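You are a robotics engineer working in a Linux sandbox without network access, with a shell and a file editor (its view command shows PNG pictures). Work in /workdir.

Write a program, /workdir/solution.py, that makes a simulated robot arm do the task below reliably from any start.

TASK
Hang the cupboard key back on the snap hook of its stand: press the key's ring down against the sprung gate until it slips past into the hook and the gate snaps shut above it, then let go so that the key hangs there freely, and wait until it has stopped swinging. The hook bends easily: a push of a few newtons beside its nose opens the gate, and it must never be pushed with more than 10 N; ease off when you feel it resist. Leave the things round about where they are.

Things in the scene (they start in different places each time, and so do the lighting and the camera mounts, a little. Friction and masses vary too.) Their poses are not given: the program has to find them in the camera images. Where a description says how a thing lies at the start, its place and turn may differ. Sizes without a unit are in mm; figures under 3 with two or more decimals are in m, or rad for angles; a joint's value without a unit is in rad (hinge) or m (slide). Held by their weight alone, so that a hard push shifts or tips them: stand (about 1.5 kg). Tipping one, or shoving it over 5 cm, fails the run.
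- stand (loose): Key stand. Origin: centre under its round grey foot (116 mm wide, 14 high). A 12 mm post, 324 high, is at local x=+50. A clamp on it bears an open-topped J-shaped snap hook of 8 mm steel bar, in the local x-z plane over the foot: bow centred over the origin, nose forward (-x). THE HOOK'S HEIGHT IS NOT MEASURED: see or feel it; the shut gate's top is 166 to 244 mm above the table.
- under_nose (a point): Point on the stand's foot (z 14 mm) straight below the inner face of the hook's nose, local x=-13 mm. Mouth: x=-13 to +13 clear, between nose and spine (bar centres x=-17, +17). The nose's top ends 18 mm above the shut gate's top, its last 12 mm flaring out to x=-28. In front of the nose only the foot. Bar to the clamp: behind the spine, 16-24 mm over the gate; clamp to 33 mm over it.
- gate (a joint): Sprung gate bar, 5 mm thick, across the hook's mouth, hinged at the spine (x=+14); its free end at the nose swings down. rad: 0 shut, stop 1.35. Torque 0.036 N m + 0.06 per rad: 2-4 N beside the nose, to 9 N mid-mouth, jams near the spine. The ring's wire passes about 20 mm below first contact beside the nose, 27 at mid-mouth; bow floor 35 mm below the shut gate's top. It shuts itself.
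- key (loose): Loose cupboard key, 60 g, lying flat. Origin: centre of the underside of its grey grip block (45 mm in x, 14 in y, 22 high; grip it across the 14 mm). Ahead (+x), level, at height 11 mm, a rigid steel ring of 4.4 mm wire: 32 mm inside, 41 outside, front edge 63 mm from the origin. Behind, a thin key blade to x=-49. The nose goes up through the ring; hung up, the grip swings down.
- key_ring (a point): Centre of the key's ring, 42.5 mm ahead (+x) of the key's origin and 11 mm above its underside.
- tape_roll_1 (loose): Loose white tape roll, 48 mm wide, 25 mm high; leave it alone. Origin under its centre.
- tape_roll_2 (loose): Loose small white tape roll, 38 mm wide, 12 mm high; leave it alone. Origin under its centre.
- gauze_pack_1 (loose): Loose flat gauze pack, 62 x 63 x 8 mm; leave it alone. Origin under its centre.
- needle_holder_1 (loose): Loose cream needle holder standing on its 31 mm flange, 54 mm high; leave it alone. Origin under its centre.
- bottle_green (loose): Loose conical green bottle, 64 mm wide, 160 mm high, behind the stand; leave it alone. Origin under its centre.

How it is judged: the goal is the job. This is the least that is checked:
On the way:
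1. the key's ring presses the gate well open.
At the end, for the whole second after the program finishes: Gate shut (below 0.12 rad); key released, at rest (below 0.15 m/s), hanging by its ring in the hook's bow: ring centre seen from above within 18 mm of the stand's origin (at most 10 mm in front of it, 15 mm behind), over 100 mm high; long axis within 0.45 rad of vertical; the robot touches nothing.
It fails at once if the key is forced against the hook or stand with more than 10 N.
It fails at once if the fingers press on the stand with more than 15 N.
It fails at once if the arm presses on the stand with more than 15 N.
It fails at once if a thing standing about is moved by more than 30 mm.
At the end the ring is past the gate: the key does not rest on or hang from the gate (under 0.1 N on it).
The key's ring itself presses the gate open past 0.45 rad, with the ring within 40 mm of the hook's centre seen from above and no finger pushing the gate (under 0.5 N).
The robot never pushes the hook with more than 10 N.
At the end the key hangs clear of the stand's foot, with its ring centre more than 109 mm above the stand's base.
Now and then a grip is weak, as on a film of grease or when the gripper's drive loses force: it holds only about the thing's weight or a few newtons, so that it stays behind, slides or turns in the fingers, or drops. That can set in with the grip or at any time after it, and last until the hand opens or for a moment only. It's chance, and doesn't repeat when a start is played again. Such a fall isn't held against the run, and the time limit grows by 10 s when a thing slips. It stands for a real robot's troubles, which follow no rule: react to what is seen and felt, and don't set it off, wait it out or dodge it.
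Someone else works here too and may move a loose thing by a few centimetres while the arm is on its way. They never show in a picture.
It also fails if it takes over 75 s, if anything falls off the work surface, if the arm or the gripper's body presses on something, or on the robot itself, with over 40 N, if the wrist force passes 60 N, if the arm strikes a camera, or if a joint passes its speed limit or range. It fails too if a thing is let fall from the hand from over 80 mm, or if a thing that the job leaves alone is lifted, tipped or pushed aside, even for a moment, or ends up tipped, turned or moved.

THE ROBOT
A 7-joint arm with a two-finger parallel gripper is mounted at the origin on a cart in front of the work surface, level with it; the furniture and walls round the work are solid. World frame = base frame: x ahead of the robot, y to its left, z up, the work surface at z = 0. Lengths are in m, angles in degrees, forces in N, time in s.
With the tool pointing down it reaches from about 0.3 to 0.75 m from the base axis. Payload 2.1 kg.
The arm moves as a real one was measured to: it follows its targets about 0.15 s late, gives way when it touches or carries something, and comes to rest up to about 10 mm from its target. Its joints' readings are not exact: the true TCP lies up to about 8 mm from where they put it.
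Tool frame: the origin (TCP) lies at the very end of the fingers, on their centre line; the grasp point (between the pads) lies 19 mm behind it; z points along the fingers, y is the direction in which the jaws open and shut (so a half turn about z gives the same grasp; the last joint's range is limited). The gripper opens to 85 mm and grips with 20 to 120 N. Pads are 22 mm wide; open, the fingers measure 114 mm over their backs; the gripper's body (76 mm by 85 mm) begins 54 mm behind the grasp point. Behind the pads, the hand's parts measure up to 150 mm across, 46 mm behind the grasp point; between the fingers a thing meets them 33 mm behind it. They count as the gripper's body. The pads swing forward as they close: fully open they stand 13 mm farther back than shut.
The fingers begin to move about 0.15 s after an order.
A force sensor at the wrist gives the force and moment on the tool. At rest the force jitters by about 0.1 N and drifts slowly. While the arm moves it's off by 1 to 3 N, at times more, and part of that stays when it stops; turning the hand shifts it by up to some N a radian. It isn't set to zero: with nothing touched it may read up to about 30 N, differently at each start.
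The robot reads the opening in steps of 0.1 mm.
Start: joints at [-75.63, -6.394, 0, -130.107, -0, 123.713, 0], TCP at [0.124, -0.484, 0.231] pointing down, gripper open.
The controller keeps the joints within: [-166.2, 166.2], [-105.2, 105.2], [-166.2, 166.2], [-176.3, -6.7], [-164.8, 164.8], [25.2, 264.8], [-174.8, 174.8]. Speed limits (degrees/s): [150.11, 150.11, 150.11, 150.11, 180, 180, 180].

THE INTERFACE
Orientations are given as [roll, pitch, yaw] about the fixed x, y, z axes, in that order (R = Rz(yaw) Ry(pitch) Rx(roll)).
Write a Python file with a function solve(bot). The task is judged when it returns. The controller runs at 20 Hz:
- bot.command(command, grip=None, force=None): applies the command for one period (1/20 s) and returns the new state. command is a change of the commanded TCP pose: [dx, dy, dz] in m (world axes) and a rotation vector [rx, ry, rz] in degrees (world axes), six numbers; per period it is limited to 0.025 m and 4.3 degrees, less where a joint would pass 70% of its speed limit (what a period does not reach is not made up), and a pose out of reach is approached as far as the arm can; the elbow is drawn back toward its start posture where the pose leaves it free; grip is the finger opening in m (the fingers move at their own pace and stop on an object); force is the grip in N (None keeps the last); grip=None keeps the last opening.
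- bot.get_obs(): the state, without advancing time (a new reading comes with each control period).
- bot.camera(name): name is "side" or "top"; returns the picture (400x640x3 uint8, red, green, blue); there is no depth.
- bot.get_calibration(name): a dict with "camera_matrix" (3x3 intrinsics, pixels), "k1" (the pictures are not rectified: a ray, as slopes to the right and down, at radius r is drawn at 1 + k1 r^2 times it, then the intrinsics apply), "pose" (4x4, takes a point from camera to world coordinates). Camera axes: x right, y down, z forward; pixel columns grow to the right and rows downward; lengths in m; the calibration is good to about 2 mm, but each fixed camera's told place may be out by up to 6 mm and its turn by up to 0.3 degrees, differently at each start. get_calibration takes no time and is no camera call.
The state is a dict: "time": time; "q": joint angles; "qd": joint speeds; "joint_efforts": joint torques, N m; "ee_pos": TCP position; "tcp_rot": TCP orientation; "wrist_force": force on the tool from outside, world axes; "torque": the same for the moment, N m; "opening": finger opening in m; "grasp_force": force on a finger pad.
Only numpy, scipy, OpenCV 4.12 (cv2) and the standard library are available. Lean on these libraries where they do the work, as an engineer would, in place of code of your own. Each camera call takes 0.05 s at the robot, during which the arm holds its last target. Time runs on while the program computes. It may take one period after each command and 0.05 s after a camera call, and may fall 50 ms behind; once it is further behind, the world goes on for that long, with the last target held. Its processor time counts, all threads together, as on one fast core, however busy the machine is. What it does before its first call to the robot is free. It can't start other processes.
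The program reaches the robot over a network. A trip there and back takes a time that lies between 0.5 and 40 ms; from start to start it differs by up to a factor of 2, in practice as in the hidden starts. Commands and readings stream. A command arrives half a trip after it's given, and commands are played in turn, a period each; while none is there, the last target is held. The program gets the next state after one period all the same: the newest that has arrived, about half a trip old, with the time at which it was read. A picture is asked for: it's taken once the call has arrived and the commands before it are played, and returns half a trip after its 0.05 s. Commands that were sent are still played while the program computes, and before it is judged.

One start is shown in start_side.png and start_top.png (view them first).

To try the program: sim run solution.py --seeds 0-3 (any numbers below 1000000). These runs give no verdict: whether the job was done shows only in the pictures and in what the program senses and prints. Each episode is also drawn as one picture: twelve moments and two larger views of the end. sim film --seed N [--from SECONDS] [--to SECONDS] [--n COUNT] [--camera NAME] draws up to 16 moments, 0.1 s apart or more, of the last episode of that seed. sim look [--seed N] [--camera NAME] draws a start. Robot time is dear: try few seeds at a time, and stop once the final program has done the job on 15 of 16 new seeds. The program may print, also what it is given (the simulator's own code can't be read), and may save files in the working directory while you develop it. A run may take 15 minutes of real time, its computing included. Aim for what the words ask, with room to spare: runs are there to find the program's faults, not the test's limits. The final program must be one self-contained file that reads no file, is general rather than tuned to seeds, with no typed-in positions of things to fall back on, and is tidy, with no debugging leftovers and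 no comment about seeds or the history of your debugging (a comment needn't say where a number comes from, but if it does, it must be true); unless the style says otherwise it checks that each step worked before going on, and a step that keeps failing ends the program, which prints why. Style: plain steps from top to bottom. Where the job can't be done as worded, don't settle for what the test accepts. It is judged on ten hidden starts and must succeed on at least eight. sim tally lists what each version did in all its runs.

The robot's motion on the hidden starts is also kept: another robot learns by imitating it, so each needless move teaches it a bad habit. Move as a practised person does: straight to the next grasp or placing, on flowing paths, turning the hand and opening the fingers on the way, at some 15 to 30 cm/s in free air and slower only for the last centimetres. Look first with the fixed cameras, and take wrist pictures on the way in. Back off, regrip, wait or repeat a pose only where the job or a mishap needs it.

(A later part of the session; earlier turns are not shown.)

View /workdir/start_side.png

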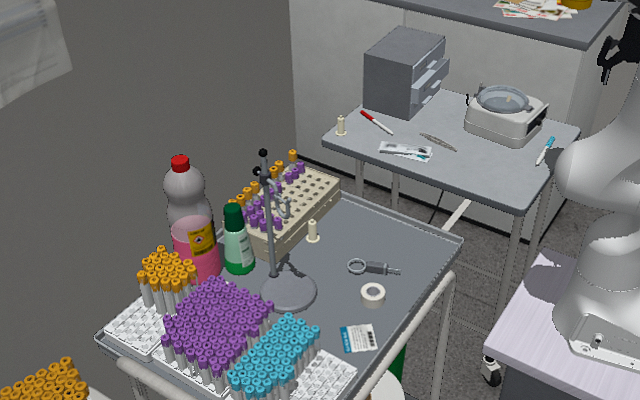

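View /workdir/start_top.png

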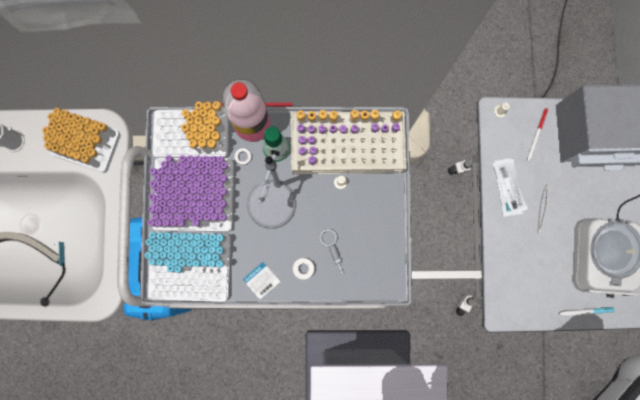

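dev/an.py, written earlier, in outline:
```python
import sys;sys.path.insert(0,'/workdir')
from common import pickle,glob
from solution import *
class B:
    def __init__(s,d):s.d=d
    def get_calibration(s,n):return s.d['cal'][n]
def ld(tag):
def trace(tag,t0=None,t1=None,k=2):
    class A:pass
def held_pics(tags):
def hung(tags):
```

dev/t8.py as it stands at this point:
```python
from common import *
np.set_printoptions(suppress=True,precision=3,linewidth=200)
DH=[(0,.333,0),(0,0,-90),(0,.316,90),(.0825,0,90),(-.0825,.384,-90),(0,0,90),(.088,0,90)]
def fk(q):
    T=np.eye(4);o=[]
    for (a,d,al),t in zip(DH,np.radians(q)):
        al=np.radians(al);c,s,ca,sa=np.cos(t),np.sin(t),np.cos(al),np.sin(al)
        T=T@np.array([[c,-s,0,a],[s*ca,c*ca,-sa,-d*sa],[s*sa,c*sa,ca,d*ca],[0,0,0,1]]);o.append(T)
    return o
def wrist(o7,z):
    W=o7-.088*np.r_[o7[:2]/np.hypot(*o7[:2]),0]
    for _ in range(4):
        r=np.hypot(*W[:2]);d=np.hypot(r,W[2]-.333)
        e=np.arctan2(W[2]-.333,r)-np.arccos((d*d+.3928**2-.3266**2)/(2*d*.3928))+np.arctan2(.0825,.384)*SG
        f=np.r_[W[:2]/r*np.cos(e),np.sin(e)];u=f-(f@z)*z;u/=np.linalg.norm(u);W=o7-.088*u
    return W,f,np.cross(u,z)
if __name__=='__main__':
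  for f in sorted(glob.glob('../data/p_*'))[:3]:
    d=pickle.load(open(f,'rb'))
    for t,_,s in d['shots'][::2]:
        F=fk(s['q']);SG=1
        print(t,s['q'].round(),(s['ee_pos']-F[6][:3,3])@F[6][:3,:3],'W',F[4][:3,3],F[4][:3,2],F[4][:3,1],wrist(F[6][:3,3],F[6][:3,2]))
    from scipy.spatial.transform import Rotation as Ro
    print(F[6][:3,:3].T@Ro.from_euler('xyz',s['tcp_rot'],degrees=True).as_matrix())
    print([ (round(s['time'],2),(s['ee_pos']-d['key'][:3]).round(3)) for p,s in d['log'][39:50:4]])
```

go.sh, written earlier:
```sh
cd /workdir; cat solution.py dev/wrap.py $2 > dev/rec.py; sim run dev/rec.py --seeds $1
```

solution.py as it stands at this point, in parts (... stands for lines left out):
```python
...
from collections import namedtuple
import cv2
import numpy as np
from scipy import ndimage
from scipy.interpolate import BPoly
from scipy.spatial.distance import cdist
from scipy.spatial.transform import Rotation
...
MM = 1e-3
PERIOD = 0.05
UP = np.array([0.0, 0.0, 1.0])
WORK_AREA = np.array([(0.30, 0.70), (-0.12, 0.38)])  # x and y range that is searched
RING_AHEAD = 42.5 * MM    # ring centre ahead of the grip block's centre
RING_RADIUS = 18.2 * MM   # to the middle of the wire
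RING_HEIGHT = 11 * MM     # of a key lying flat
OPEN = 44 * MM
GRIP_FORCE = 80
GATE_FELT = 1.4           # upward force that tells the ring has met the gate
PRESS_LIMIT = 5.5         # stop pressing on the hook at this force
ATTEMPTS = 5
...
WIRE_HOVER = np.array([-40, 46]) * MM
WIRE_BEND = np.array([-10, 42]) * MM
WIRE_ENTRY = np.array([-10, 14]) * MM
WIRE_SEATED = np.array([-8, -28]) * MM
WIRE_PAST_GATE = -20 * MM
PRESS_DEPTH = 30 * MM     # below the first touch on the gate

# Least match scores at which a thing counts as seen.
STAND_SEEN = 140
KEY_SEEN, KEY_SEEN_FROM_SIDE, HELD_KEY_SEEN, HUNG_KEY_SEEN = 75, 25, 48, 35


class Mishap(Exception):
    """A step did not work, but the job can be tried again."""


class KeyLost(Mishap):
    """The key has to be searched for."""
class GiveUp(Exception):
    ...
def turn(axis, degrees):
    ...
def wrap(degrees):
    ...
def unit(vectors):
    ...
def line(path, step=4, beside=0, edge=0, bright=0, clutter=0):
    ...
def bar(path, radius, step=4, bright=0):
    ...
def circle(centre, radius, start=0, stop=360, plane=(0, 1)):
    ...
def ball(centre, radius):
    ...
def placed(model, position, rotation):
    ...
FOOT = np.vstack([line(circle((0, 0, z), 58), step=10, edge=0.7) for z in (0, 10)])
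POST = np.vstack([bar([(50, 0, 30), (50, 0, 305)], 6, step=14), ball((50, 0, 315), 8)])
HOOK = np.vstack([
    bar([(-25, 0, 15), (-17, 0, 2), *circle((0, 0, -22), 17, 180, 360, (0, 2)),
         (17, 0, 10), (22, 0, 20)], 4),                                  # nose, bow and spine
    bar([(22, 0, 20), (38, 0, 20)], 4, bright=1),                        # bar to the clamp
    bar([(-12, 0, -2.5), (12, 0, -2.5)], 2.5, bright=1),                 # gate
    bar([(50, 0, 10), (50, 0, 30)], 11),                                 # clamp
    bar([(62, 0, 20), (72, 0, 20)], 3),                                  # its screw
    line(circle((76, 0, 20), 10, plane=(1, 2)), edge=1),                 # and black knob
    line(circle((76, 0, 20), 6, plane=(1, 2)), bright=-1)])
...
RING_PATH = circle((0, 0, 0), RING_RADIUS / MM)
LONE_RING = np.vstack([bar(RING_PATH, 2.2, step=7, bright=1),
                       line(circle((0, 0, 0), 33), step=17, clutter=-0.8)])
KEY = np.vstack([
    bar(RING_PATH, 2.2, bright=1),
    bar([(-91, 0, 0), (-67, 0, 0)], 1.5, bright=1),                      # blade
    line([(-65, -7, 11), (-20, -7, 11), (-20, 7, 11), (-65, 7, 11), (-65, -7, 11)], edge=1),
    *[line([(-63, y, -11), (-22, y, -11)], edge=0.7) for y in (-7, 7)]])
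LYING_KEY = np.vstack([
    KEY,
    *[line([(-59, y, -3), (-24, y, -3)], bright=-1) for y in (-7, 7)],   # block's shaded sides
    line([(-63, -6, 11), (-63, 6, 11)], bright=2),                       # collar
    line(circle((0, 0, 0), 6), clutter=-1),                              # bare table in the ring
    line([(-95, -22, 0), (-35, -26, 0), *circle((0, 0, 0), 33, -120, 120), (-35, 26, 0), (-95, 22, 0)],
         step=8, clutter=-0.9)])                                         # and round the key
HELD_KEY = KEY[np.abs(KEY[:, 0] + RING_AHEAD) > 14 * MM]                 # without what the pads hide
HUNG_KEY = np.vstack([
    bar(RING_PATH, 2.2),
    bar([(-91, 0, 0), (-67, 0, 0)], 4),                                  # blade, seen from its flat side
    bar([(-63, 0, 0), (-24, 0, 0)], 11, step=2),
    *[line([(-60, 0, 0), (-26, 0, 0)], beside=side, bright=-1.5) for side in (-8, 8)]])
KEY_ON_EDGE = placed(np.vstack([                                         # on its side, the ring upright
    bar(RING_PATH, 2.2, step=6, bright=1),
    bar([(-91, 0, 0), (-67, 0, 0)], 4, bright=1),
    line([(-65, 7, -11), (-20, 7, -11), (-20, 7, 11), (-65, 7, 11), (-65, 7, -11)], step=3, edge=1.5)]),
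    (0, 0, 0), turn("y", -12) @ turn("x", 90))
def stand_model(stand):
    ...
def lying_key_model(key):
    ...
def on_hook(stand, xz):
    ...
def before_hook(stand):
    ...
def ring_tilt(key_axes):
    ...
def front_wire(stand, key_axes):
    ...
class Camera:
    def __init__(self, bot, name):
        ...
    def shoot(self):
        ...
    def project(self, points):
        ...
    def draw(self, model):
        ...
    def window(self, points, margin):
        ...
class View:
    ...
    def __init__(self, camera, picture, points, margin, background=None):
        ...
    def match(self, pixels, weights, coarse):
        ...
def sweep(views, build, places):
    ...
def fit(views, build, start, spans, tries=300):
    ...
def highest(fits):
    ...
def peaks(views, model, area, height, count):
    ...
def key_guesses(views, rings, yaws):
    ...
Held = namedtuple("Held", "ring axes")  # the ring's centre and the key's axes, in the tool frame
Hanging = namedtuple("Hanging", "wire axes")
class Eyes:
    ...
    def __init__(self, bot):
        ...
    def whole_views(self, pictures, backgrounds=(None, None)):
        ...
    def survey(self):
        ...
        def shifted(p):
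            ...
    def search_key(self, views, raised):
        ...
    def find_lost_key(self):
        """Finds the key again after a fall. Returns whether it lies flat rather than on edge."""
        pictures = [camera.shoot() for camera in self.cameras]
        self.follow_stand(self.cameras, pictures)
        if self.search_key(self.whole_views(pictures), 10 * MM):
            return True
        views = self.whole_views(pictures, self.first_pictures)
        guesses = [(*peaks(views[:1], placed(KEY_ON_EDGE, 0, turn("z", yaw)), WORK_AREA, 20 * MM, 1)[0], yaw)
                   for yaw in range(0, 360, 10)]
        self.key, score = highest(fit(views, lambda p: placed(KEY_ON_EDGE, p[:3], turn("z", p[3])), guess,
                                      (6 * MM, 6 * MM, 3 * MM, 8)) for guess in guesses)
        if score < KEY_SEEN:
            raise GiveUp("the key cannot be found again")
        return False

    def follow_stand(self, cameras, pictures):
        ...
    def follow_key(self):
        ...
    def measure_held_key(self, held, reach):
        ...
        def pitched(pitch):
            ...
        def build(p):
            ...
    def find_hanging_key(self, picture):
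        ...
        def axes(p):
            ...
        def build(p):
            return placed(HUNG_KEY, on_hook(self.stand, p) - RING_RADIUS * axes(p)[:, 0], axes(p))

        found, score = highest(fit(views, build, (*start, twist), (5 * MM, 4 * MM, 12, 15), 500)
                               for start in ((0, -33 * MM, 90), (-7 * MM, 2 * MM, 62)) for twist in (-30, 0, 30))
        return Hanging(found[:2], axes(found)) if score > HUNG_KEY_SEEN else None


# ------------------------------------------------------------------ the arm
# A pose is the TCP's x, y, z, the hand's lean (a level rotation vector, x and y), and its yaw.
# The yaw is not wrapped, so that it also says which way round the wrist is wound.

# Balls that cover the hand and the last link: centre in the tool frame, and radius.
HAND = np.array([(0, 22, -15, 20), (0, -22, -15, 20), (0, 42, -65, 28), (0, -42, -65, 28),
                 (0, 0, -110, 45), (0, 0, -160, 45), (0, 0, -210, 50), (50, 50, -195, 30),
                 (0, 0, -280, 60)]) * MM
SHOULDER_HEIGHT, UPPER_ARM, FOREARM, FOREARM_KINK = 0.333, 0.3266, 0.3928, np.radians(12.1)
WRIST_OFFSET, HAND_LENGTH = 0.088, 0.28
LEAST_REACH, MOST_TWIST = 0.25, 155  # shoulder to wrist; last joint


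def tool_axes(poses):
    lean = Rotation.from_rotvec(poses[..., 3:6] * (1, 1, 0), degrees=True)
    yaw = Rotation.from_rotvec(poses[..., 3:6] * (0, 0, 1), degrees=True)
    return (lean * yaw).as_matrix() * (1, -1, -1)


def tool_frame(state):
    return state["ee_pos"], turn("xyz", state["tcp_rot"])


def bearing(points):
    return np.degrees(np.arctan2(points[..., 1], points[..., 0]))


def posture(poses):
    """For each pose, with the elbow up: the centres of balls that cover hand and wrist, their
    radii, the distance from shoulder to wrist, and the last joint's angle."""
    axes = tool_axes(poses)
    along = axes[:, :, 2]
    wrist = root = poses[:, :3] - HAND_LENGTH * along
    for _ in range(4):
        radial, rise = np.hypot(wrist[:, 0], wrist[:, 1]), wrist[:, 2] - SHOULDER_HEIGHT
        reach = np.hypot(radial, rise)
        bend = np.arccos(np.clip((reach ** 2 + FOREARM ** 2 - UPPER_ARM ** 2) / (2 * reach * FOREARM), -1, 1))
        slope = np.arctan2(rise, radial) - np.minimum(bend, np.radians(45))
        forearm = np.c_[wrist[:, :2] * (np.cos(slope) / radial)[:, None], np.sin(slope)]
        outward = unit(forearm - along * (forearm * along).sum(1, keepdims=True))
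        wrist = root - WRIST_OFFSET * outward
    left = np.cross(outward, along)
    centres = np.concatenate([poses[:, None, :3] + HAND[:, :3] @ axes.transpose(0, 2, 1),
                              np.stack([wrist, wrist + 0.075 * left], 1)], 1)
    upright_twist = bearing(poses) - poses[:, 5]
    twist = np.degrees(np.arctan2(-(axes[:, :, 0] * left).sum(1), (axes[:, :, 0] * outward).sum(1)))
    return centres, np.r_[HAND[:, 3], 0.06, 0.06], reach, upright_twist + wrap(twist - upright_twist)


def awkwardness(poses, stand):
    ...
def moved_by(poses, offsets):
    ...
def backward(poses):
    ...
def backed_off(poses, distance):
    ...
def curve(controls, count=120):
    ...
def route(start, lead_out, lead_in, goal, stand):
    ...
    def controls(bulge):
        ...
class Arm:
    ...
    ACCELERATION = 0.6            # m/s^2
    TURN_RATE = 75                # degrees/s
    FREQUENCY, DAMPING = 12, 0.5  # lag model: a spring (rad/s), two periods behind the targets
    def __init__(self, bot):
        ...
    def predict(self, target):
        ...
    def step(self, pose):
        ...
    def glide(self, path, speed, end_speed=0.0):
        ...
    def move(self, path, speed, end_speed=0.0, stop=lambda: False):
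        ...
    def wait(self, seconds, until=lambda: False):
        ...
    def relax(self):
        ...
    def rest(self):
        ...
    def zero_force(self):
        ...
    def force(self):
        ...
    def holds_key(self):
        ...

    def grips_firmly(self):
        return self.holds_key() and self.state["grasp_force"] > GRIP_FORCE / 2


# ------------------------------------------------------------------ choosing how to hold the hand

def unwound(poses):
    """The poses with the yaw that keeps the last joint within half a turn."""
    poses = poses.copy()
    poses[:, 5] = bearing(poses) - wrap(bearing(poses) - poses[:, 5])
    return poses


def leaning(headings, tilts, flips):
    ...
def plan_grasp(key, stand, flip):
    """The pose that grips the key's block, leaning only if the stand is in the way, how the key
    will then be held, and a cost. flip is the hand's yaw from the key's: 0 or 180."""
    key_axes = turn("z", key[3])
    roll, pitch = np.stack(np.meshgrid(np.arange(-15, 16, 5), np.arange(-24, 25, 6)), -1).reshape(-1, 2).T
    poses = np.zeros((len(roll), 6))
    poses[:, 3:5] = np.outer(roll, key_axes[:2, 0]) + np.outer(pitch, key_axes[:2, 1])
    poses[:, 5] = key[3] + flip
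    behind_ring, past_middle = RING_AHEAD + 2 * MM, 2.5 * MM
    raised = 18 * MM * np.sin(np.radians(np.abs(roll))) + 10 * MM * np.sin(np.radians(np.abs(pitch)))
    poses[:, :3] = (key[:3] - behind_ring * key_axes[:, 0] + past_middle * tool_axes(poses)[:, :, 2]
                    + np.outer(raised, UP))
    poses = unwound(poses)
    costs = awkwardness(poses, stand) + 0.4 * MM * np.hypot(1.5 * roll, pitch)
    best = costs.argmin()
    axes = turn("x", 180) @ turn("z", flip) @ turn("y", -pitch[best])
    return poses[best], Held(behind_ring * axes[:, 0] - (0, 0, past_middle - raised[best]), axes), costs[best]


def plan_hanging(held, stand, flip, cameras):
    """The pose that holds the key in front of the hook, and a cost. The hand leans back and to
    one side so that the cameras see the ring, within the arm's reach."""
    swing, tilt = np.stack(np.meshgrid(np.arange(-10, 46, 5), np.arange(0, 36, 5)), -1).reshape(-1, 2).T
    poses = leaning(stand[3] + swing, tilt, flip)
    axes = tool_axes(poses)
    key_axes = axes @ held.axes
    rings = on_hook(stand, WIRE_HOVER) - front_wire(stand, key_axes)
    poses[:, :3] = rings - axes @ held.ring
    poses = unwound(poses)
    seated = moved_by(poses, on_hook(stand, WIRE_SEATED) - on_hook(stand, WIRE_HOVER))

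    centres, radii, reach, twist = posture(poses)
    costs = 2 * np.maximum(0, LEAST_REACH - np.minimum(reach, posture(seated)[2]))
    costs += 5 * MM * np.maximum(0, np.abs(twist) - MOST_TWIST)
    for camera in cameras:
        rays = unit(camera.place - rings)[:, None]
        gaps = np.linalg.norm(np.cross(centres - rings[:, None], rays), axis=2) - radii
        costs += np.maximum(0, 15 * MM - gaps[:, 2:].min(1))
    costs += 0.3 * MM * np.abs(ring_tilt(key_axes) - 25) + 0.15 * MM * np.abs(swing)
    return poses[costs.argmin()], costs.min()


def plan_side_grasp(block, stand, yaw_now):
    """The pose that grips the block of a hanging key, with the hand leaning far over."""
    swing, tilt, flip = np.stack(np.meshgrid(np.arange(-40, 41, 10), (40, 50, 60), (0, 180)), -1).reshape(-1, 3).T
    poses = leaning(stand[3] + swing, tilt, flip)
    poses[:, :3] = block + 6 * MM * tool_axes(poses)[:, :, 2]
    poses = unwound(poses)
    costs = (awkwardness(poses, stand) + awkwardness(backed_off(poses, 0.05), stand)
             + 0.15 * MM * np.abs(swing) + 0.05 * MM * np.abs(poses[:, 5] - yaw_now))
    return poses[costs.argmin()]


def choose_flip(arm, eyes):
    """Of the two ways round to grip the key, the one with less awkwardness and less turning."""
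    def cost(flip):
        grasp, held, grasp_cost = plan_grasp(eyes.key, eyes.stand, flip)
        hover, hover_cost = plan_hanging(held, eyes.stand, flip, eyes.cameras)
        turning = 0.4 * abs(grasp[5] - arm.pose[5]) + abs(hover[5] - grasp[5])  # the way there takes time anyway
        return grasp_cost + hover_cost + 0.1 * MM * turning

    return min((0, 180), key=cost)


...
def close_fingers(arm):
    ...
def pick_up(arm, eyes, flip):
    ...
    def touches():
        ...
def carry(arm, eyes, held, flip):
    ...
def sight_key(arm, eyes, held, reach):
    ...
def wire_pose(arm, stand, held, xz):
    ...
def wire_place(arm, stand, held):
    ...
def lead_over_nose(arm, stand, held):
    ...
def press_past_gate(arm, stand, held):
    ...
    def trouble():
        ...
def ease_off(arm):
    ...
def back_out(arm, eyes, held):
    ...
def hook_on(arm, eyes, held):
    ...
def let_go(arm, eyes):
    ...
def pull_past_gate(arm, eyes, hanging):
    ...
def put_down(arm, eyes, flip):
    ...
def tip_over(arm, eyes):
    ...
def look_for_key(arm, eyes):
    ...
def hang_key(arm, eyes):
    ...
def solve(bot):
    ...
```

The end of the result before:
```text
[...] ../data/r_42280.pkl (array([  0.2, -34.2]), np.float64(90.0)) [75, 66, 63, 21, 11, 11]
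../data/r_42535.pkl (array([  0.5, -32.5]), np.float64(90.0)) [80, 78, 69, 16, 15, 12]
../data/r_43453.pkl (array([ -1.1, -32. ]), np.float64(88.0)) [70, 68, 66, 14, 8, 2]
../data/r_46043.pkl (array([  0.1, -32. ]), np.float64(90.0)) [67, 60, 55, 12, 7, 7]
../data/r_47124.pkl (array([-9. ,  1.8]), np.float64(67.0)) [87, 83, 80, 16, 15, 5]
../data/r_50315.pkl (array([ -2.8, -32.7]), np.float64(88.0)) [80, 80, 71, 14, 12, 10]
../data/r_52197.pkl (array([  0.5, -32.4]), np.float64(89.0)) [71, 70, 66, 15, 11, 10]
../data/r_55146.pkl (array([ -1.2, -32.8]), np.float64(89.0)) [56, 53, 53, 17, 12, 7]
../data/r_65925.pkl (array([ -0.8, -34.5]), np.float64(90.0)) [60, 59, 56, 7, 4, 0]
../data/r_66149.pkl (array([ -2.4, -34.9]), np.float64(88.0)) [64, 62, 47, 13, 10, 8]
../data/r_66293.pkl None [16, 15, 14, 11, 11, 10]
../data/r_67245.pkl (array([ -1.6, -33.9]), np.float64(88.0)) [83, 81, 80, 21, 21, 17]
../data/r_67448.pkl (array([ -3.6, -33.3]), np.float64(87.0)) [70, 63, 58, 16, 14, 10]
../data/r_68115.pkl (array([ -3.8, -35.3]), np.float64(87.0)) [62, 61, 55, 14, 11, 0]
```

```bash
cd /workdir; python3 - <<'E'
s=open('solution.py').read()
s=s.replace('''STAND_SEEN = 140
KEY_SEEN, KEY_SEEN_FROM_SIDE, HELD_KEY_SEEN, HUNG_KEY_SEEN = 75, 25, 48, 35
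''','''STAND_SEEN = 140
KEY_SEEN, KEY_SEEN_FROM_SIDE, KEY_SEEN_ON_EDGE = 82, 25, 70
HELD_KEY_SEEN, HUNG_KEY_SEEN = 48, 35
''').replace('''        if score < KEY_SEEN:
            raise GiveUp("the key cannot be found again")''','''        if score < KEY_SEEN_ON_EDGE:
            raise GiveUp("the key cannot be found again")''').replace("range(0, 360, 10)]","range(0, 360, 15)]").replace("(6 * MM, 6 * MM, 3 * MM, 8)","(6 * MM, 6 * MM, 3 * MM, 12)")
open('solution.py','w').write(s)
E
(cat dev/inj.py; echo "MODES={47124:('gate',.2,.02,.5),66293:('z',.15,.02,.3),42280:('gate',.3,.02,.5),46043:('z',.205,.02,.3)};DEFAULT=None") > dev/i1.py
bash dev/go.sh 12-15 dev/i1.py | tee dev/last.txt; cd dev; python3 -c "
from an import *
import re
T=re.findall(r'tag (\d+)',open('last.txt').read());[fmax(t) for t in T];hung(T)"
```

View /workdir/pics/k.png

```text
seed 12: ran (28.51 s, 0.92 s of it while the program computed)
  peaks (forces smoothed over 0.04 s; joint_speed as a share of its limit): {'wrist_N': 6.52, 'joint_speed': 0.69}
  printed:
    inject ('gate', 0.2, 0.02, 0.5)
    injected at 8.6917
    12.2 s: the key hangs from the gate
    The key hangs still on the hook.
    weak [9.45]
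    tag 47124 stand [501.5 273.  192.2 -14.1]
     0.00-0.80 Eyes.survey [502.8 152.7  11.  349.5] 170
     3.85-3.98 Eyes.follow_key [502.8 152.7  11.  349.5] 80
     7.22-7.49 held (array([43.6, -1.6, -6.7]), np.float64(-0.0)) 127
     8.49-8.89 press_past_gate None 127
     8.89-9.10 held (array([41.4, -1.4, -4.5]), np.float64(0.0)) 55
       wire [-8.5  0.7  3.8]
     9.10-10.30 back_out True 55
     12.19-12.19 Eyes.find_hanging_key (array([-8.9,  1.6]), 67) 87
     10.30-12.19 let_go (array([-8.9,  1.6]), 67) 87
       wire [-9.4  0.7 -1.4]
     14.99-16.34 press_past_gate None 87
     12.19-16.44 pull_past_gate None 87
     27.15-27.20 Eyes.find_hanging_key (array([ -0.6, -33.5]), 90) 87
     16.44-27.20 let_go (array([ -0.6, -33.5]), 90) 87
seed 13: ran (30.14 s, 1.23 s of it while the program computed)
  peaks (forces smoothed over 0.04 s; joint_speed as a share of its limit): {'wrist_N': 7.89, 'joint_speed': 0.43}; upsets: ['key was moved 32 mm at 2.8 s']
  printed:
    inject ('z', 0.15, 0.02, 0.3)
    injected at 6.725
    7.3 s: the key dropped out of the fingers
    The key hangs still on the hook.
    weak [7.28]
    tag 66293 stand [488.8 242.4 170.9  -9.6]
     0.00-0.85 Eyes.survey [423.2  66.7  11.  218.7] 153
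     3.70-3.77 Eyes.follow_key [405.7  40.1  11.  217.7] 50
     9.47-9.97 Eyes.find_lost_key [447.4 183.1  11.  307.2] 147
     7.33-9.97 look_for_key None 147
     12.02-12.15 Eyes.follow_key [447.4 183.1  11.  307.2] 74
     15.45-15.69 held (array([38.9,  3.1,  8.9]), np.float64(12.0)) 150
       wire [-7.7  1.7  3.3]
     16.69-18.29 press_past_gate None 150
     18.29-18.45 held (array([38.2,  2.5,  9.1]), np.float64(12.0)) 118
       wire [ -5.9   1.1 -30.3]
     28.77-28.77 Eyes.find_hanging_key (array([  0.2, -33.3]), 90) 78
     18.45-28.77 let_go (array([  0.2, -33.3]), 90) 78
seed 14: stopped at 14.61 s: the arm or the gripper's body pressed on something with over 40 N (14.61 s, 0.92 s of it while the program computed)
  peaks (forces smoothed over 0.04 s; joint_speed as a share of its limit): {'wrist_N': 7.58, 'joint_speed': 0.65}
  printed:
    inject ('gate', 0.3, 0.02, 0.5)
    injected at 8.3917
    12.4 s: the key hangs from the gate
seed 15: ran (22.09 s, 5.83 s of it while the program computed)
  peaks (forces smoothed over 0.04 s; joint_speed as a share of its limit): {'wrist_N': 5.44, 'joint_speed': 0.5}
  printed:
    inject ('z', 0.205, 0.02, 0.3)
    injected at 7.075
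    8.1 s: the key dropped out of the fingers
    16.2 s: the key is not where it was
    Stopped: the key cannot be found again.
    weak [5.47]
    tag 46043 stand [535.4 258.8 209.3 -20.9]
     0.00-0.84 Eyes.survey [423.7 187.   11.  107.7] 153
     3.84-3.98 Eyes.follow_key [423.7 187.   11.  107.7] 85
     7.78-8.05 held (array([ 20.5,  14.9, -47.2]), np.float64(-69.0)) 52
     10.40-12.43 Eyes.find_lost_key [409.4 -42.6  16.2  13. ] 71
     8.10-15.78 look_for_key None 71
seed 12 drawn, picture: /workdir/pics/film_40_12.png
seed 13 drawn, picture: /workdir/pics/film_40_13.png
seed 14 drawn, picture: /workdir/pics/film_40_14.png
seed 15 drawn, picture: /workdir/pics/film_40_15.png
4 run
47124 ['pick_ 15.4N@5.47 z6', 'carry 3.0N@6.03 z45', 'lead_ 1.3N@8.24 z195', 'press 1.0N@8.59 z175', 'press 3.1N@16.34 z100', 'pull_ 3.8N@12.54 z293'] q4 -160.0 q7 123.0 q5 53.0
66293 ['pick_ 25.6N@5.38 z6', 'pick_ 11.9N@13.65 z12', 'carry 4.6N@13.80 z12', 'lead_ 1.0N@15.94 z195', 'press 3.6N@17.84 z134'] q4 -165.0 q7 163.0 q5 83.0
46043 ['pick_ 11.6N@5.47 z6'] q4 -161.0 q7 88.0 q5 9.0
```

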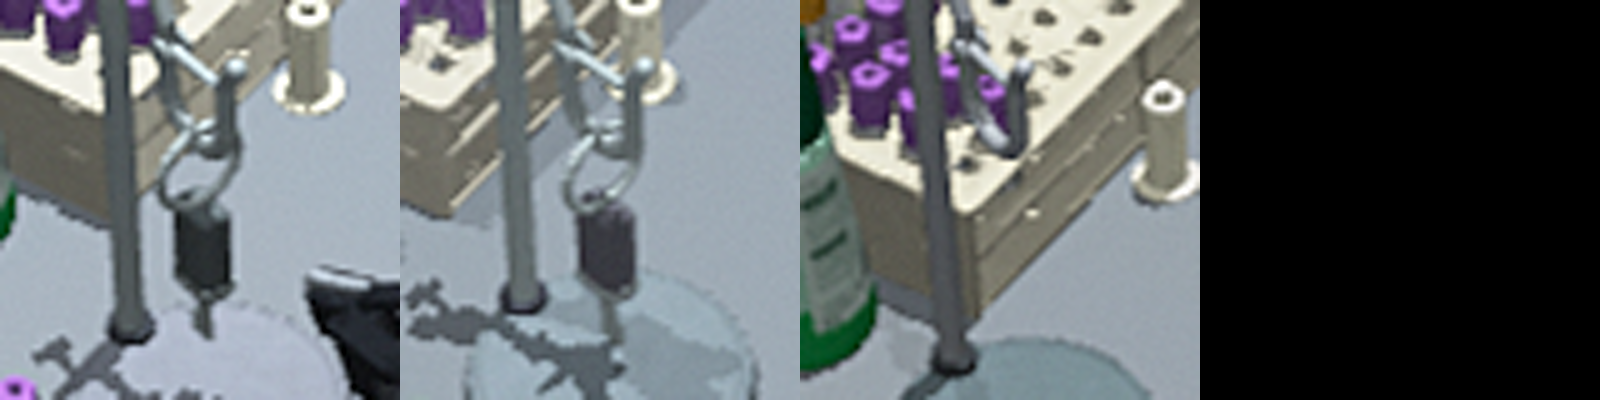

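View /workdir/pics/film_40_14.png

View /workdir/pics/film_40_15.png

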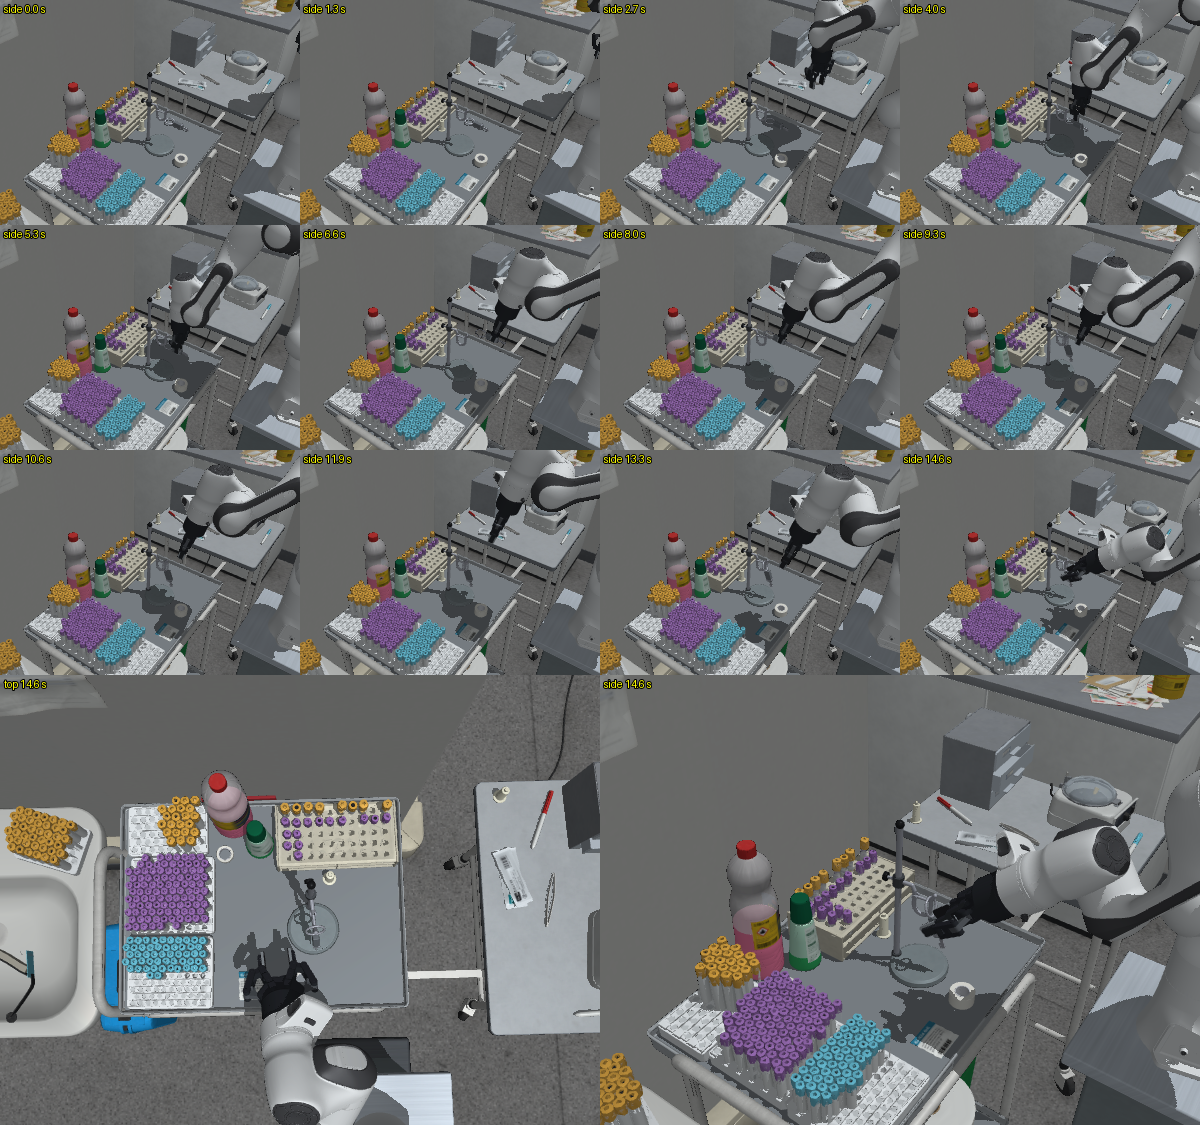

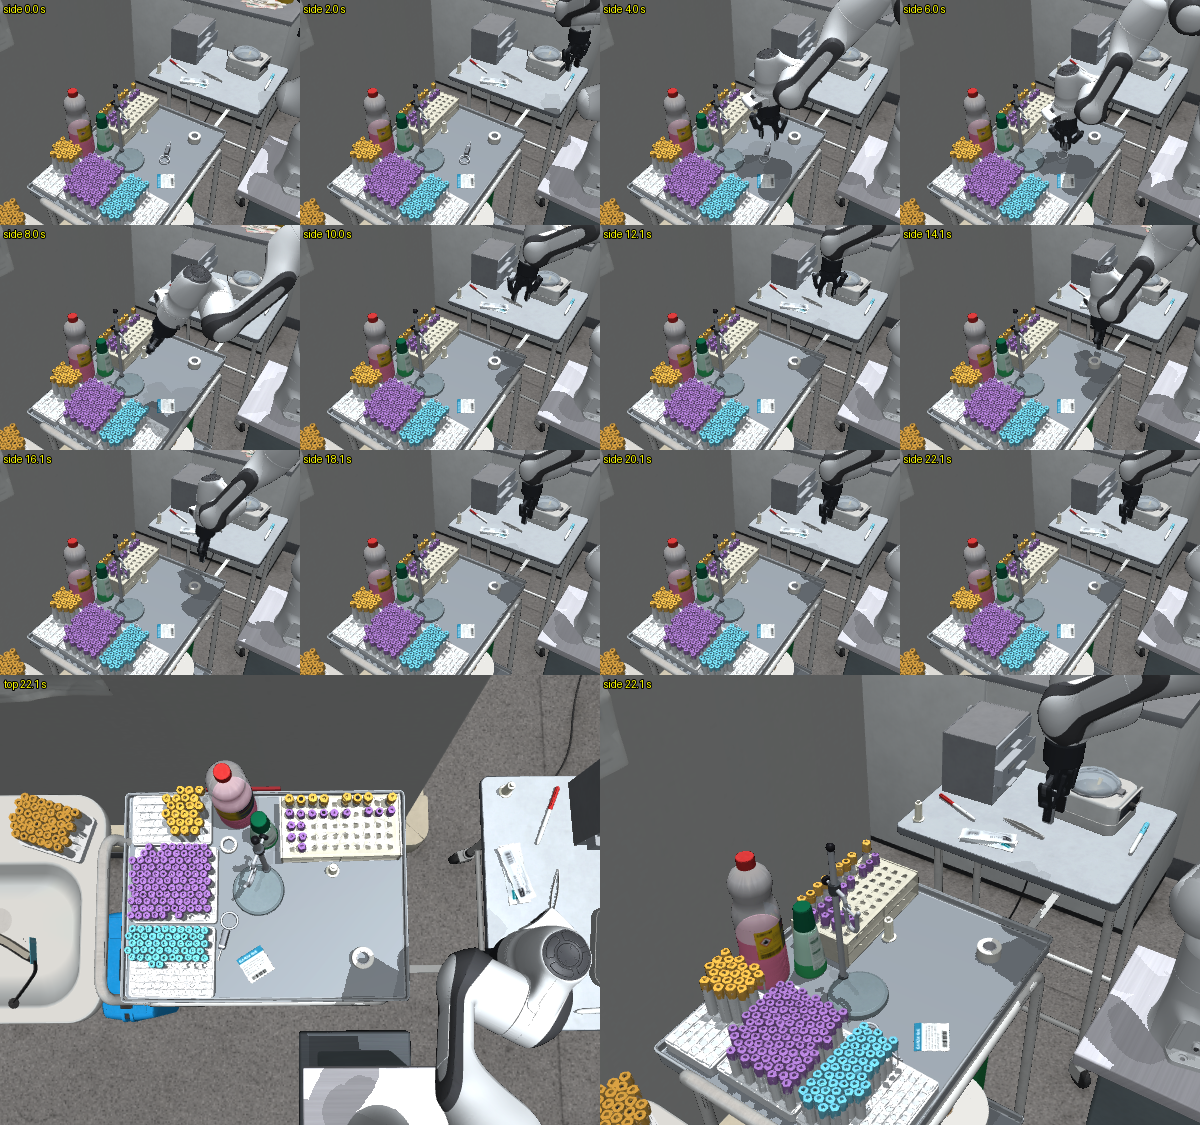

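```bash
cd /workdir/dev; cat > t13.py <<'E'
from an import *
from t8 import fk
S=[]
for f in sorted(glob.glob('../data/r_*')):
    for l in pickle.load(open(f,'rb'))['log'][:300:5]:
        s=l[0];F=fk(s['q']);p,ax=tool_frame(s);S.append((p,ax,F[4][:3,3],F[4][:3,1],s['q']))
P,A,W,Y,Q=[np.array(x) for x in zip(*S)];z=A[:,:,2];root=P-.28*z
print('q6',Q[:,5].max(),'min wrist radial',np.hypot(W[:,0],W[:,1]).min(),'min reach',np.hypot(np.hypot(W[:,0],W[:,1]),np.maximum(0,W[:,2]-.333)).min())
for k in(0,.3,.5,.7,1):
    f=unit(root*(1,1,0))-k*UP;u=unit(f-z*(f*z).sum(1,keepdims=True));w=root-.088*u;left=np.cross(u,z)
    tw=np.degrees(np.arctan2(-(A[:,:,0]*left).sum(1),(A[:,:,0]*u).sum(1)));e=np.abs(wrap(tw-Q[:,6]))
    r=np.linalg.norm(w-[0,0,.333],axis=1)-np.linalg.norm(W-[0,0,.333],axis=1)
    print(k,np.percentile(e,[50,95,100]),np.percentile(r,[0,5,95,100])*1e3,np.percentile(np.linalg.norm(w+.075*left-W-.075*Y,axis=1),[50,95,100])*1e3)
E
python3 t13.py
```

```text
q6 183.66545529947248 min wrist radial 0.17863621186677645 min reach 0.23370574131980773
0 [ 5.424 28.077 46.223] [-29.033 -13.275   0.082   0.384] [10.949 56.097 90.771]
0.3 [ 4.647 24.144 42.388] [-28.689 -12.856   0.798   1.545] [ 9.383 48.366 83.603]
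0.5 [ 4.997 19.058 39.589] [-28.36  -11.448   1.947   7.385] [10.09  38.284 78.313]
0.7 [ 6.063 17.011 36.588] [-27.732  -8.519   4.043  14.911] [12.237 34.204 72.588]
1 [ 7.384 20.884 36.229] [-26.111  -4.574  10.001  28.429] [14.896 41.912 71.899]
```

```bash
cd /workdir/dev; cat >> t13.py <<'E'
for extra in(0,10,20,30):
    w=root
    for _ in range(4):
        radial, rise = np.hypot(w[:, 0], w[:, 1]), w[:, 2] - .333
        reach = np.hypot(radial, rise)
        bend = np.arccos(np.clip((reach ** 2 + FOREARM ** 2 - UPPER_ARM ** 2) / (2 * reach * FOREARM), -1, 1))
        slope = np.arctan2(rise, radial) - np.minimum(bend, np.radians(45))+np.radians(extra-10)
        f = np.c_[w[:, :2] * (np.cos(slope) / radial)[:, None], np.sin(slope)];u=unit(f-z*(f*z).sum(1,keepdims=True));w=root-.088*u
    left=np.cross(u,z);tw=np.degrees(np.arctan2(-(A[:,:,0]*left).sum(1),(A[:,:,0]*u).sum(1)));e=np.abs(wrap(tw-Q[:,6]))
    print('cur',extra-10,np.percentile(e,[50,95,100]))
E
python3 t13.py | tail -4
cd ..; python3 - <<'E'
s=open('solution.py').read()
def rep(a,b):
    global s
    assert s.count(a)==1,(s.count(a),a); s=s.replace(a,b)
def between(a,b,new):
    global s
    i=s.index(a);j=s.index(b,i) if b else len(s);s=s[:i]+new+s[j:]
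between("SHOULDER_HEIGHT, UPPER_ARM","def tool_axes",'''SHOULDER_HEIGHT, WRIST_OFFSET, HAND_LENGTH = 0.333, 0.088, 0.28
LEAST_REACH = 0.245  # from the arm's own base and shoulder to its wrist
MOST_TWIST = 150     # of the last joint


''')
between("def posture(","    left = np.cross",'''def posture(poses):
    """Estimates for each pose: the centres of balls that cover hand and wrist, their radii,
    the wrist's distance from base and shoulder, and the last joint's angle."""
    axes = tool_axes(poses)
    along = axes[:, :, 2]
    root = poses[:, :3] - HAND_LENGTH * along
    forearm = unit(root * (1, 1, 0)) - 0.6 * UP
    outward = unit(forearm - along * (forearm * along).sum(1, keepdims=True))
    wrist = root - WRIST_OFFSET * outward
    reach = np.linalg.norm(np.c_[wrist[:, :2], np.maximum(0, wrist[:, 2] - SHOULDER_HEIGHT)], axis=1)
''')
between("def plan_side_grasp","def choose_flip",'''def plan_side_grasp(block, stand, yaw_now):
    """The pose that grips the block of a hanging key, with the hand leaning well over."""
    swing, tilt, flip = choices(range(-60, 61, 10), (25, 30, 35, 40, 45), (0, 180))
    poses = leaning(stand[3] + swing, tilt, flip)
    poses[:, :3] = block - 6 * MM * backward(poses)
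    poses = unwound(poses)
    costs = awkwardness(poses, stand) + 0.15 * MM * np.abs(swing) + 0.05 * MM * np.abs(poses[:, 5] - yaw_now)
    costs[np.minimum(posture(poses)[2], posture(moved_by(poses, -0.035 * UP))[2]) < LEAST_REACH - 0.02] = np.inf
    if costs.min() > 0.04:
        raise GiveUp("the key hangs from the gate, where the hand cannot reach it")
    return poses[costs.argmin()]


''')
rep('''def unwound(''','''def choices(*ranges):
    """Every combination of the ranges, as one array for each."""
    return [grid.ravel() for grid in np.meshgrid(*ranges)]


def unwound(''')
rep("np.stack(np.meshgrid(np.arange(-15, 16, 5), np.arange(-24, 25, 6)), -1).reshape(-1, 2).T","choices(range(-15, 16, 5), range(-24, 25, 6))")
rep("np.stack(np.meshgrid(np.arange(-10, 46, 5), np.arange(0, 36, 5)), -1).reshape(-1, 2).T","choices(range(-10, 46, 5), range(0, 36, 5))")
rep("82, 25, 70","82, 25, 85")
open('solution.py','w').write(s)
E
cd dev; cat > t14.py <<'E'
from an import *
m=[1e3,1e3,1e3,1]
class A:pose=np.array([.124,-.484,.231,0,0,-75.6])
for f in sorted(glob.glob('../data/r_*')):
    d,e=ld(f[10:-4]);e.key=[x for x in d['ev'] if x[0]=='Eyes.survey'][0][3];st=e.stand
    fl=choose_flip(A,e);g,h,c=plan_grasp(e.key,st,fl);hv,c2=plan_hanging(h,st,fl,e.cameras)
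    try:
        p=plan_side_grasp(on_hook(st,(-.009-.024,.002-.056)),st,hv[5]);o=(np.hypot(*p[3:5]).round(),wrap(2*(p[5]-st[3]))/2,awkwardness(p[None],st)*1e3,posture(p[None])[2]*1e3)
    except GiveUp:o=None
    print(f[10:-4],st*m,fl,'g',g[3:],round(c*1e3),'hover',np.hypot(*hv[3:5]).round(),wrap(hv[5]-fl-st[3]).round(),round(c2*1e3),'turn',round(hv[5]-g[5]),'side',o)
E
python3 t14.py
```

```text
cur -10 [ 4.377 13.583 27.37 ]
cur 0 [ 4.16  16.585 29.675]
cur 10 [ 4.906 19.659 35.218]
cur 20 [ 5.63  21.91  38.934]
40136 [531.8 231.5 205.4  -1.3] 0 g [ 0.  0. 29.] 0 hover 25.0 10.0 2 turn -20 side (np.float64(45.0), np.float64(0.0), array([18.9]), array([327.7]))
41406 [500.8 254.4 234.2  13.2] 0 g [  0.   0. -35.] 0 hover 25.0 0.0 0 turn 48 side (np.float64(45.0), np.float64(1.4210854715202004e-14), array([18.9]), array([293.]))
42280 [469.5 134.5 175.4   7. ] 0 g [ 0.   0.  -2.7] 0 hover 15.0 5.0 4 turn 15 side (np.float64(30.0), np.float64(1.4210854715202004e-14), array([20.8]), array([246.]))
42535 [514.9 216.3 169.9  -9.7] 0 g [0.  0.  7.9] 0 hover 25.0 20.0 3 turn 2 side (np.float64(45.0), np.float64(-1.4210854715202004e-14), array([18.9]), array([322.1]))
43453 [445.  179.6 177.1 -21.9] 0 g [   4.3   -4.2 -134.4] 2 hover 20.0 35.0 6 turn 147 side (np.float64(45.0), np.float64(-1.4210854715202004e-14), array([18.9]), array([279.2]))
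46043 [535.4 258.8 209.3 -20.9] 0 g [ -0.    0.  107.7] 0 hover 25.0 35.0 5 turn -94 side (np.float64(45.0), np.float64(-1.4210854715202004e-14), array([18.9]), array([396.1]))
47124 [501.5 273.  192.2 -14.1] 0 g [  0.    0.  -10.5] 0 hover 25.0 25.0 4 turn 21 side (np.float64(45.0), np.float64(1.4210854715202004e-14), array([18.9]), array([360.5]))
50315 [492.  170.5 242.7  -6.7] 0 g [ 0.   0.  -0.8] 0 hover 25.0 15.0 2 turn 9 side (np.float64(45.0), np.float64(-1.4210854715202004e-14), array([18.9]), array([275.4]))
52197 [506.1 251.6 210.5 -18.2] 0 g [ 0.   0.  -6.2] 0 hover 25.0 30.0 5 turn 18 side (np.float64(45.0), np.float64(0.0), array([18.9]), array([361.8]))
55146 [490.3 263.2 169.   12.6] 0 g [ -0.    0.  120.1] 0 hover 25.0 0.0 0 turn -108 side (np.float64(45.0), np.float64(-1.4210854715202004e-14), array([18.9]), array([290.8]))
65925 [517.9 272.3 191.4  21.5] 180 g [ 0.  -0.   3.6] 0 hover 25.0 -10.0 1 turn 188 side (np.float64(45.0), np.float64(0.0), array([18.9]), array([303.2]))
66149 [456.6  58.6 216.9   8.3] 180 g [-16.1   0.6 -23.9] 9 hover 20.0 25.0 4 turn -123 side (np.float64(25.0), np.float64(20.00000000000003), array([26.1]), array([247.9]))
66293 [488.8 242.4 170.9  -9.6] 180 g [ 0.  -0.  38.7] 0 hover 25.0 15.0 3 turn 147 side (np.float64(45.0), np.float64(0.0), array([18.9]), array([318.1]))
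67245 [471.7 147.8 188.7 -12.9] 180 g [ -0.   0. -17.] 0 hover 35.0 0.0 8 turn 184 side (np.float64(45.0), np.float64(0.0), array([18.9]), array([255.9]))
67448 [489.  189.9 172.8   3.7] 0 g [0.  0.  7.4] 0 hover 25.0 5.0 1 turn 1 side (np.float64(45.0), np.float64(0.0), array([18.9]), array([262.6]))
68115 [523.2 262.6 173.1  13.5] 0 g [  0.    0.  -45.8] 0 hover 25.0 0.0 0 turn 59 side (np.float64(45.0), np.float64(0.0), array([18.9]), array([315.1]))
```

```bash
cd /workdir; (cat dev/inj.py; echo "MODES={66293:('z',.15,.02,.3),42280:('gate',.3,.02,.5),66149:('gate',.3,.02,.5)};DEFAULT=('z',.15,.02,.3)") > dev/i1.py
bash dev/go.sh 0,13,14,7,10 dev/i1.py | grep -v "wire\|held\|press_past\|weak" | tee dev/last.txt
```

```text
seed 0: ran (28.97 s, 0.85 s of it while the program computed)
  peaks (forces smoothed over 0.04 s; joint_speed as a share of its limit): {'wrist_N': 10.4, 'joint_speed': 0.64}
  printed:
    inject ('gate', 0.3, 0.02, 0.5)
    injected at 9.925
    13.8 s: the key hangs from the gate
    The key hangs still on the hook.
    tag 66149 stand [456.4  59.  216.9   7.5]
     0.00-0.70 Eyes.survey [463.7 167.3  11.  156.1] 176
     4.00-4.18 Eyes.follow_key [463.7 167.3  11.  156.1] 83
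     10.33-11.88 back_out True 68
     13.79-13.79 Eyes.find_hanging_key (array([-7.9, -2.2]), 77) 39
     11.88-13.79 let_go (array([-7.9, -2.2]), 77) 39
     13.79-18.29 pull_past_gate None 39
     27.61-27.61 Eyes.find_hanging_key (array([ -2.2, -34.8]), 88) 67
     18.29-27.61 let_go (array([ -2.2, -34.8]), 88) 67
seed 13: ran (34.02 s, 2.13 s of it while the program computed)
  peaks (forces smoothed over 0.04 s; joint_speed as a share of its limit): {'wrist_N': 16.39, 'joint_speed': 0.46}; upsets: ['key was moved 32 mm at 3.7 s']
  printed:
    inject ('z', 0.15, 0.02, 0.3)
    injected at 7.6833
    8.3 s: the key dropped out of the fingers
    The key hangs still on the hook.
    tag 66293 stand [489.2 242.4 170.9  -9.9]
     0.00-1.71 Eyes.survey [423.2  66.7  11.  218.7] 153
     4.56-4.68 Eyes.follow_key [405.4  40.4  11.  211.6] 55
     10.38-10.88 Eyes.find_lost_key [443.2 172.   11.  293. ] 162
     8.28-10.88 look_for_key None 162
     13.58-13.67 Eyes.follow_key [443.2 172.   11.  293. ] 71
     32.65-32.65 Eyes.find_hanging_key (array([  0.6, -34.6]), 89) 75
     20.26-32.65 let_go (array([  0.6, -34.6]), 89) 75
seed 14: ran (29.1 s, 1.72 s of it while the program computed)
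  peaks (forces smoothed over 0.04 s; joint_speed as a share of its limit): {'wrist_N': 5.94, 'joint_speed': 0.71}
  printed:
    inject ('gate', 0.3, 0.02, 0.5)
    injected at 9.175
    13.2 s: the key hangs from the gate
    The key hangs still on the hook.
    tag 42280 stand [469.4 135.1 175.4   6.6]
     0.00-1.47 Eyes.survey [510.1  -6.4  11.  357.3] 137
     4.07-4.19 Eyes.follow_key [510.1  -6.4  11.  357.3] 46
     9.53-11.22 back_out True 65
     13.25-13.25 Eyes.find_hanging_key (array([-5.8,  0.3]), 76) 61
     11.22-13.25 let_go (array([-5.8,  0.3]), 76) 61
     13.25-19.36 pull_past_gate None 61
     27.73-27.73 Eyes.find_hanging_key (array([ -2.1, -31.1]), 89) 73
     19.36-27.73 let_go (array([ -2.1, -31.1]), 89) 73
seed 7: ran (35.68 s, 1.23 s of it while the program computed)
  peaks (forces smoothed over 0.04 s; joint_speed as a share of its limit): {'wrist_N': 6.03, 'joint_speed': 0.42}
  printed:
    inject ('z', 0.15, 0.02, 0.3)
    injected at 6.025
    6.6 s: the key dropped out of the fingers
    10.4 s: the key is not where it was
    The key hangs still on the hook.
    tag 67245 stand [472.1 147.7 188.7 -12.8]
     0.00-0.63 Eyes.survey [466.3  18.   11.  163. ] 123
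     3.33-3.48 Eyes.follow_key [466.3  18.   11.  163. ] 58
     8.28-8.83 Eyes.find_lost_key [492.9  -0.8  11.  238. ] 126
     6.62-8.83 look_for_key None 126
     12.03-12.40 Eyes.find_lost_key [492.6  -0.7  11.  236.9] 125
     10.47-12.40 look_for_key None 125
     13.95-14.03 Eyes.follow_key [492.6  -0.7  11.  236.9] 25
     34.29-34.29 Eyes.find_hanging_key (array([ -2.1, -32.7]), 89) 85
     21.53-34.29 let_go (array([ -2.1, -32.7]), 89) 85
seed 10: ran (26.72 s, 2.1 s of it while the program computed)
  peaks (forces smoothed over 0.04 s; joint_speed as a share of its limit): {'wrist_N': 5.6, 'joint_speed': 0.49}
  printed:
    inject ('z', 0.15, 0.02, 0.3)
    injected at 6.5583
    7.2 s: the key dropped out of the fingers
    12.5 s: the key is not where it was
    16.1 s: the key is not where it was
    19.6 s: the key is not where it was
    23.3 s: the key is not where it was
    Stopped: no success in 5 attempts.
    tag 55146 stand [490.  263.7 169.   11.6]
     0.00-0.62 Eyes.survey [451.8  87.   11.  120.1] 132
     3.77-3.86 Eyes.follow_key [451.8  87.   11.  120.1] 67
     9.26-9.79 Eyes.find_lost_key [376.3  97.4  22.5 129. ] 90
     7.16-9.79 look_for_key None 90
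     14.08-14.56 Eyes.find_lost_key [375.8  99.   23.6 124.6] 86
     12.58-14.56 look_for_key None 86
     17.65-18.14 Eyes.find_lost_key [374.3 101.6  25.7 127.2] 91
     16.15-18.14 look_for_key None 91
     21.27-21.78 Eyes.find_lost_key [374.6 101.6  24.8 127.1] 90
     19.73-21.78 look_for_key None 90
     24.93-25.41 Eyes.find_lost_key [374.7 101.3  26.4 127.2] 92
     23.38-25.41 look_for_key None 92
seed 0 drawn, picture: /workdir/pics/film_45_0.png
seed 7 drawn, picture: /workdir/pics/film_45_7.png
seed 10 drawn, picture: /workdir/pics/film_45_10.png
seed 13 drawn, picture: /workdir/pics/film_45_13.png
seed 14 drawn, picture: /workdir/pics/film_45_14.png
5 run
```

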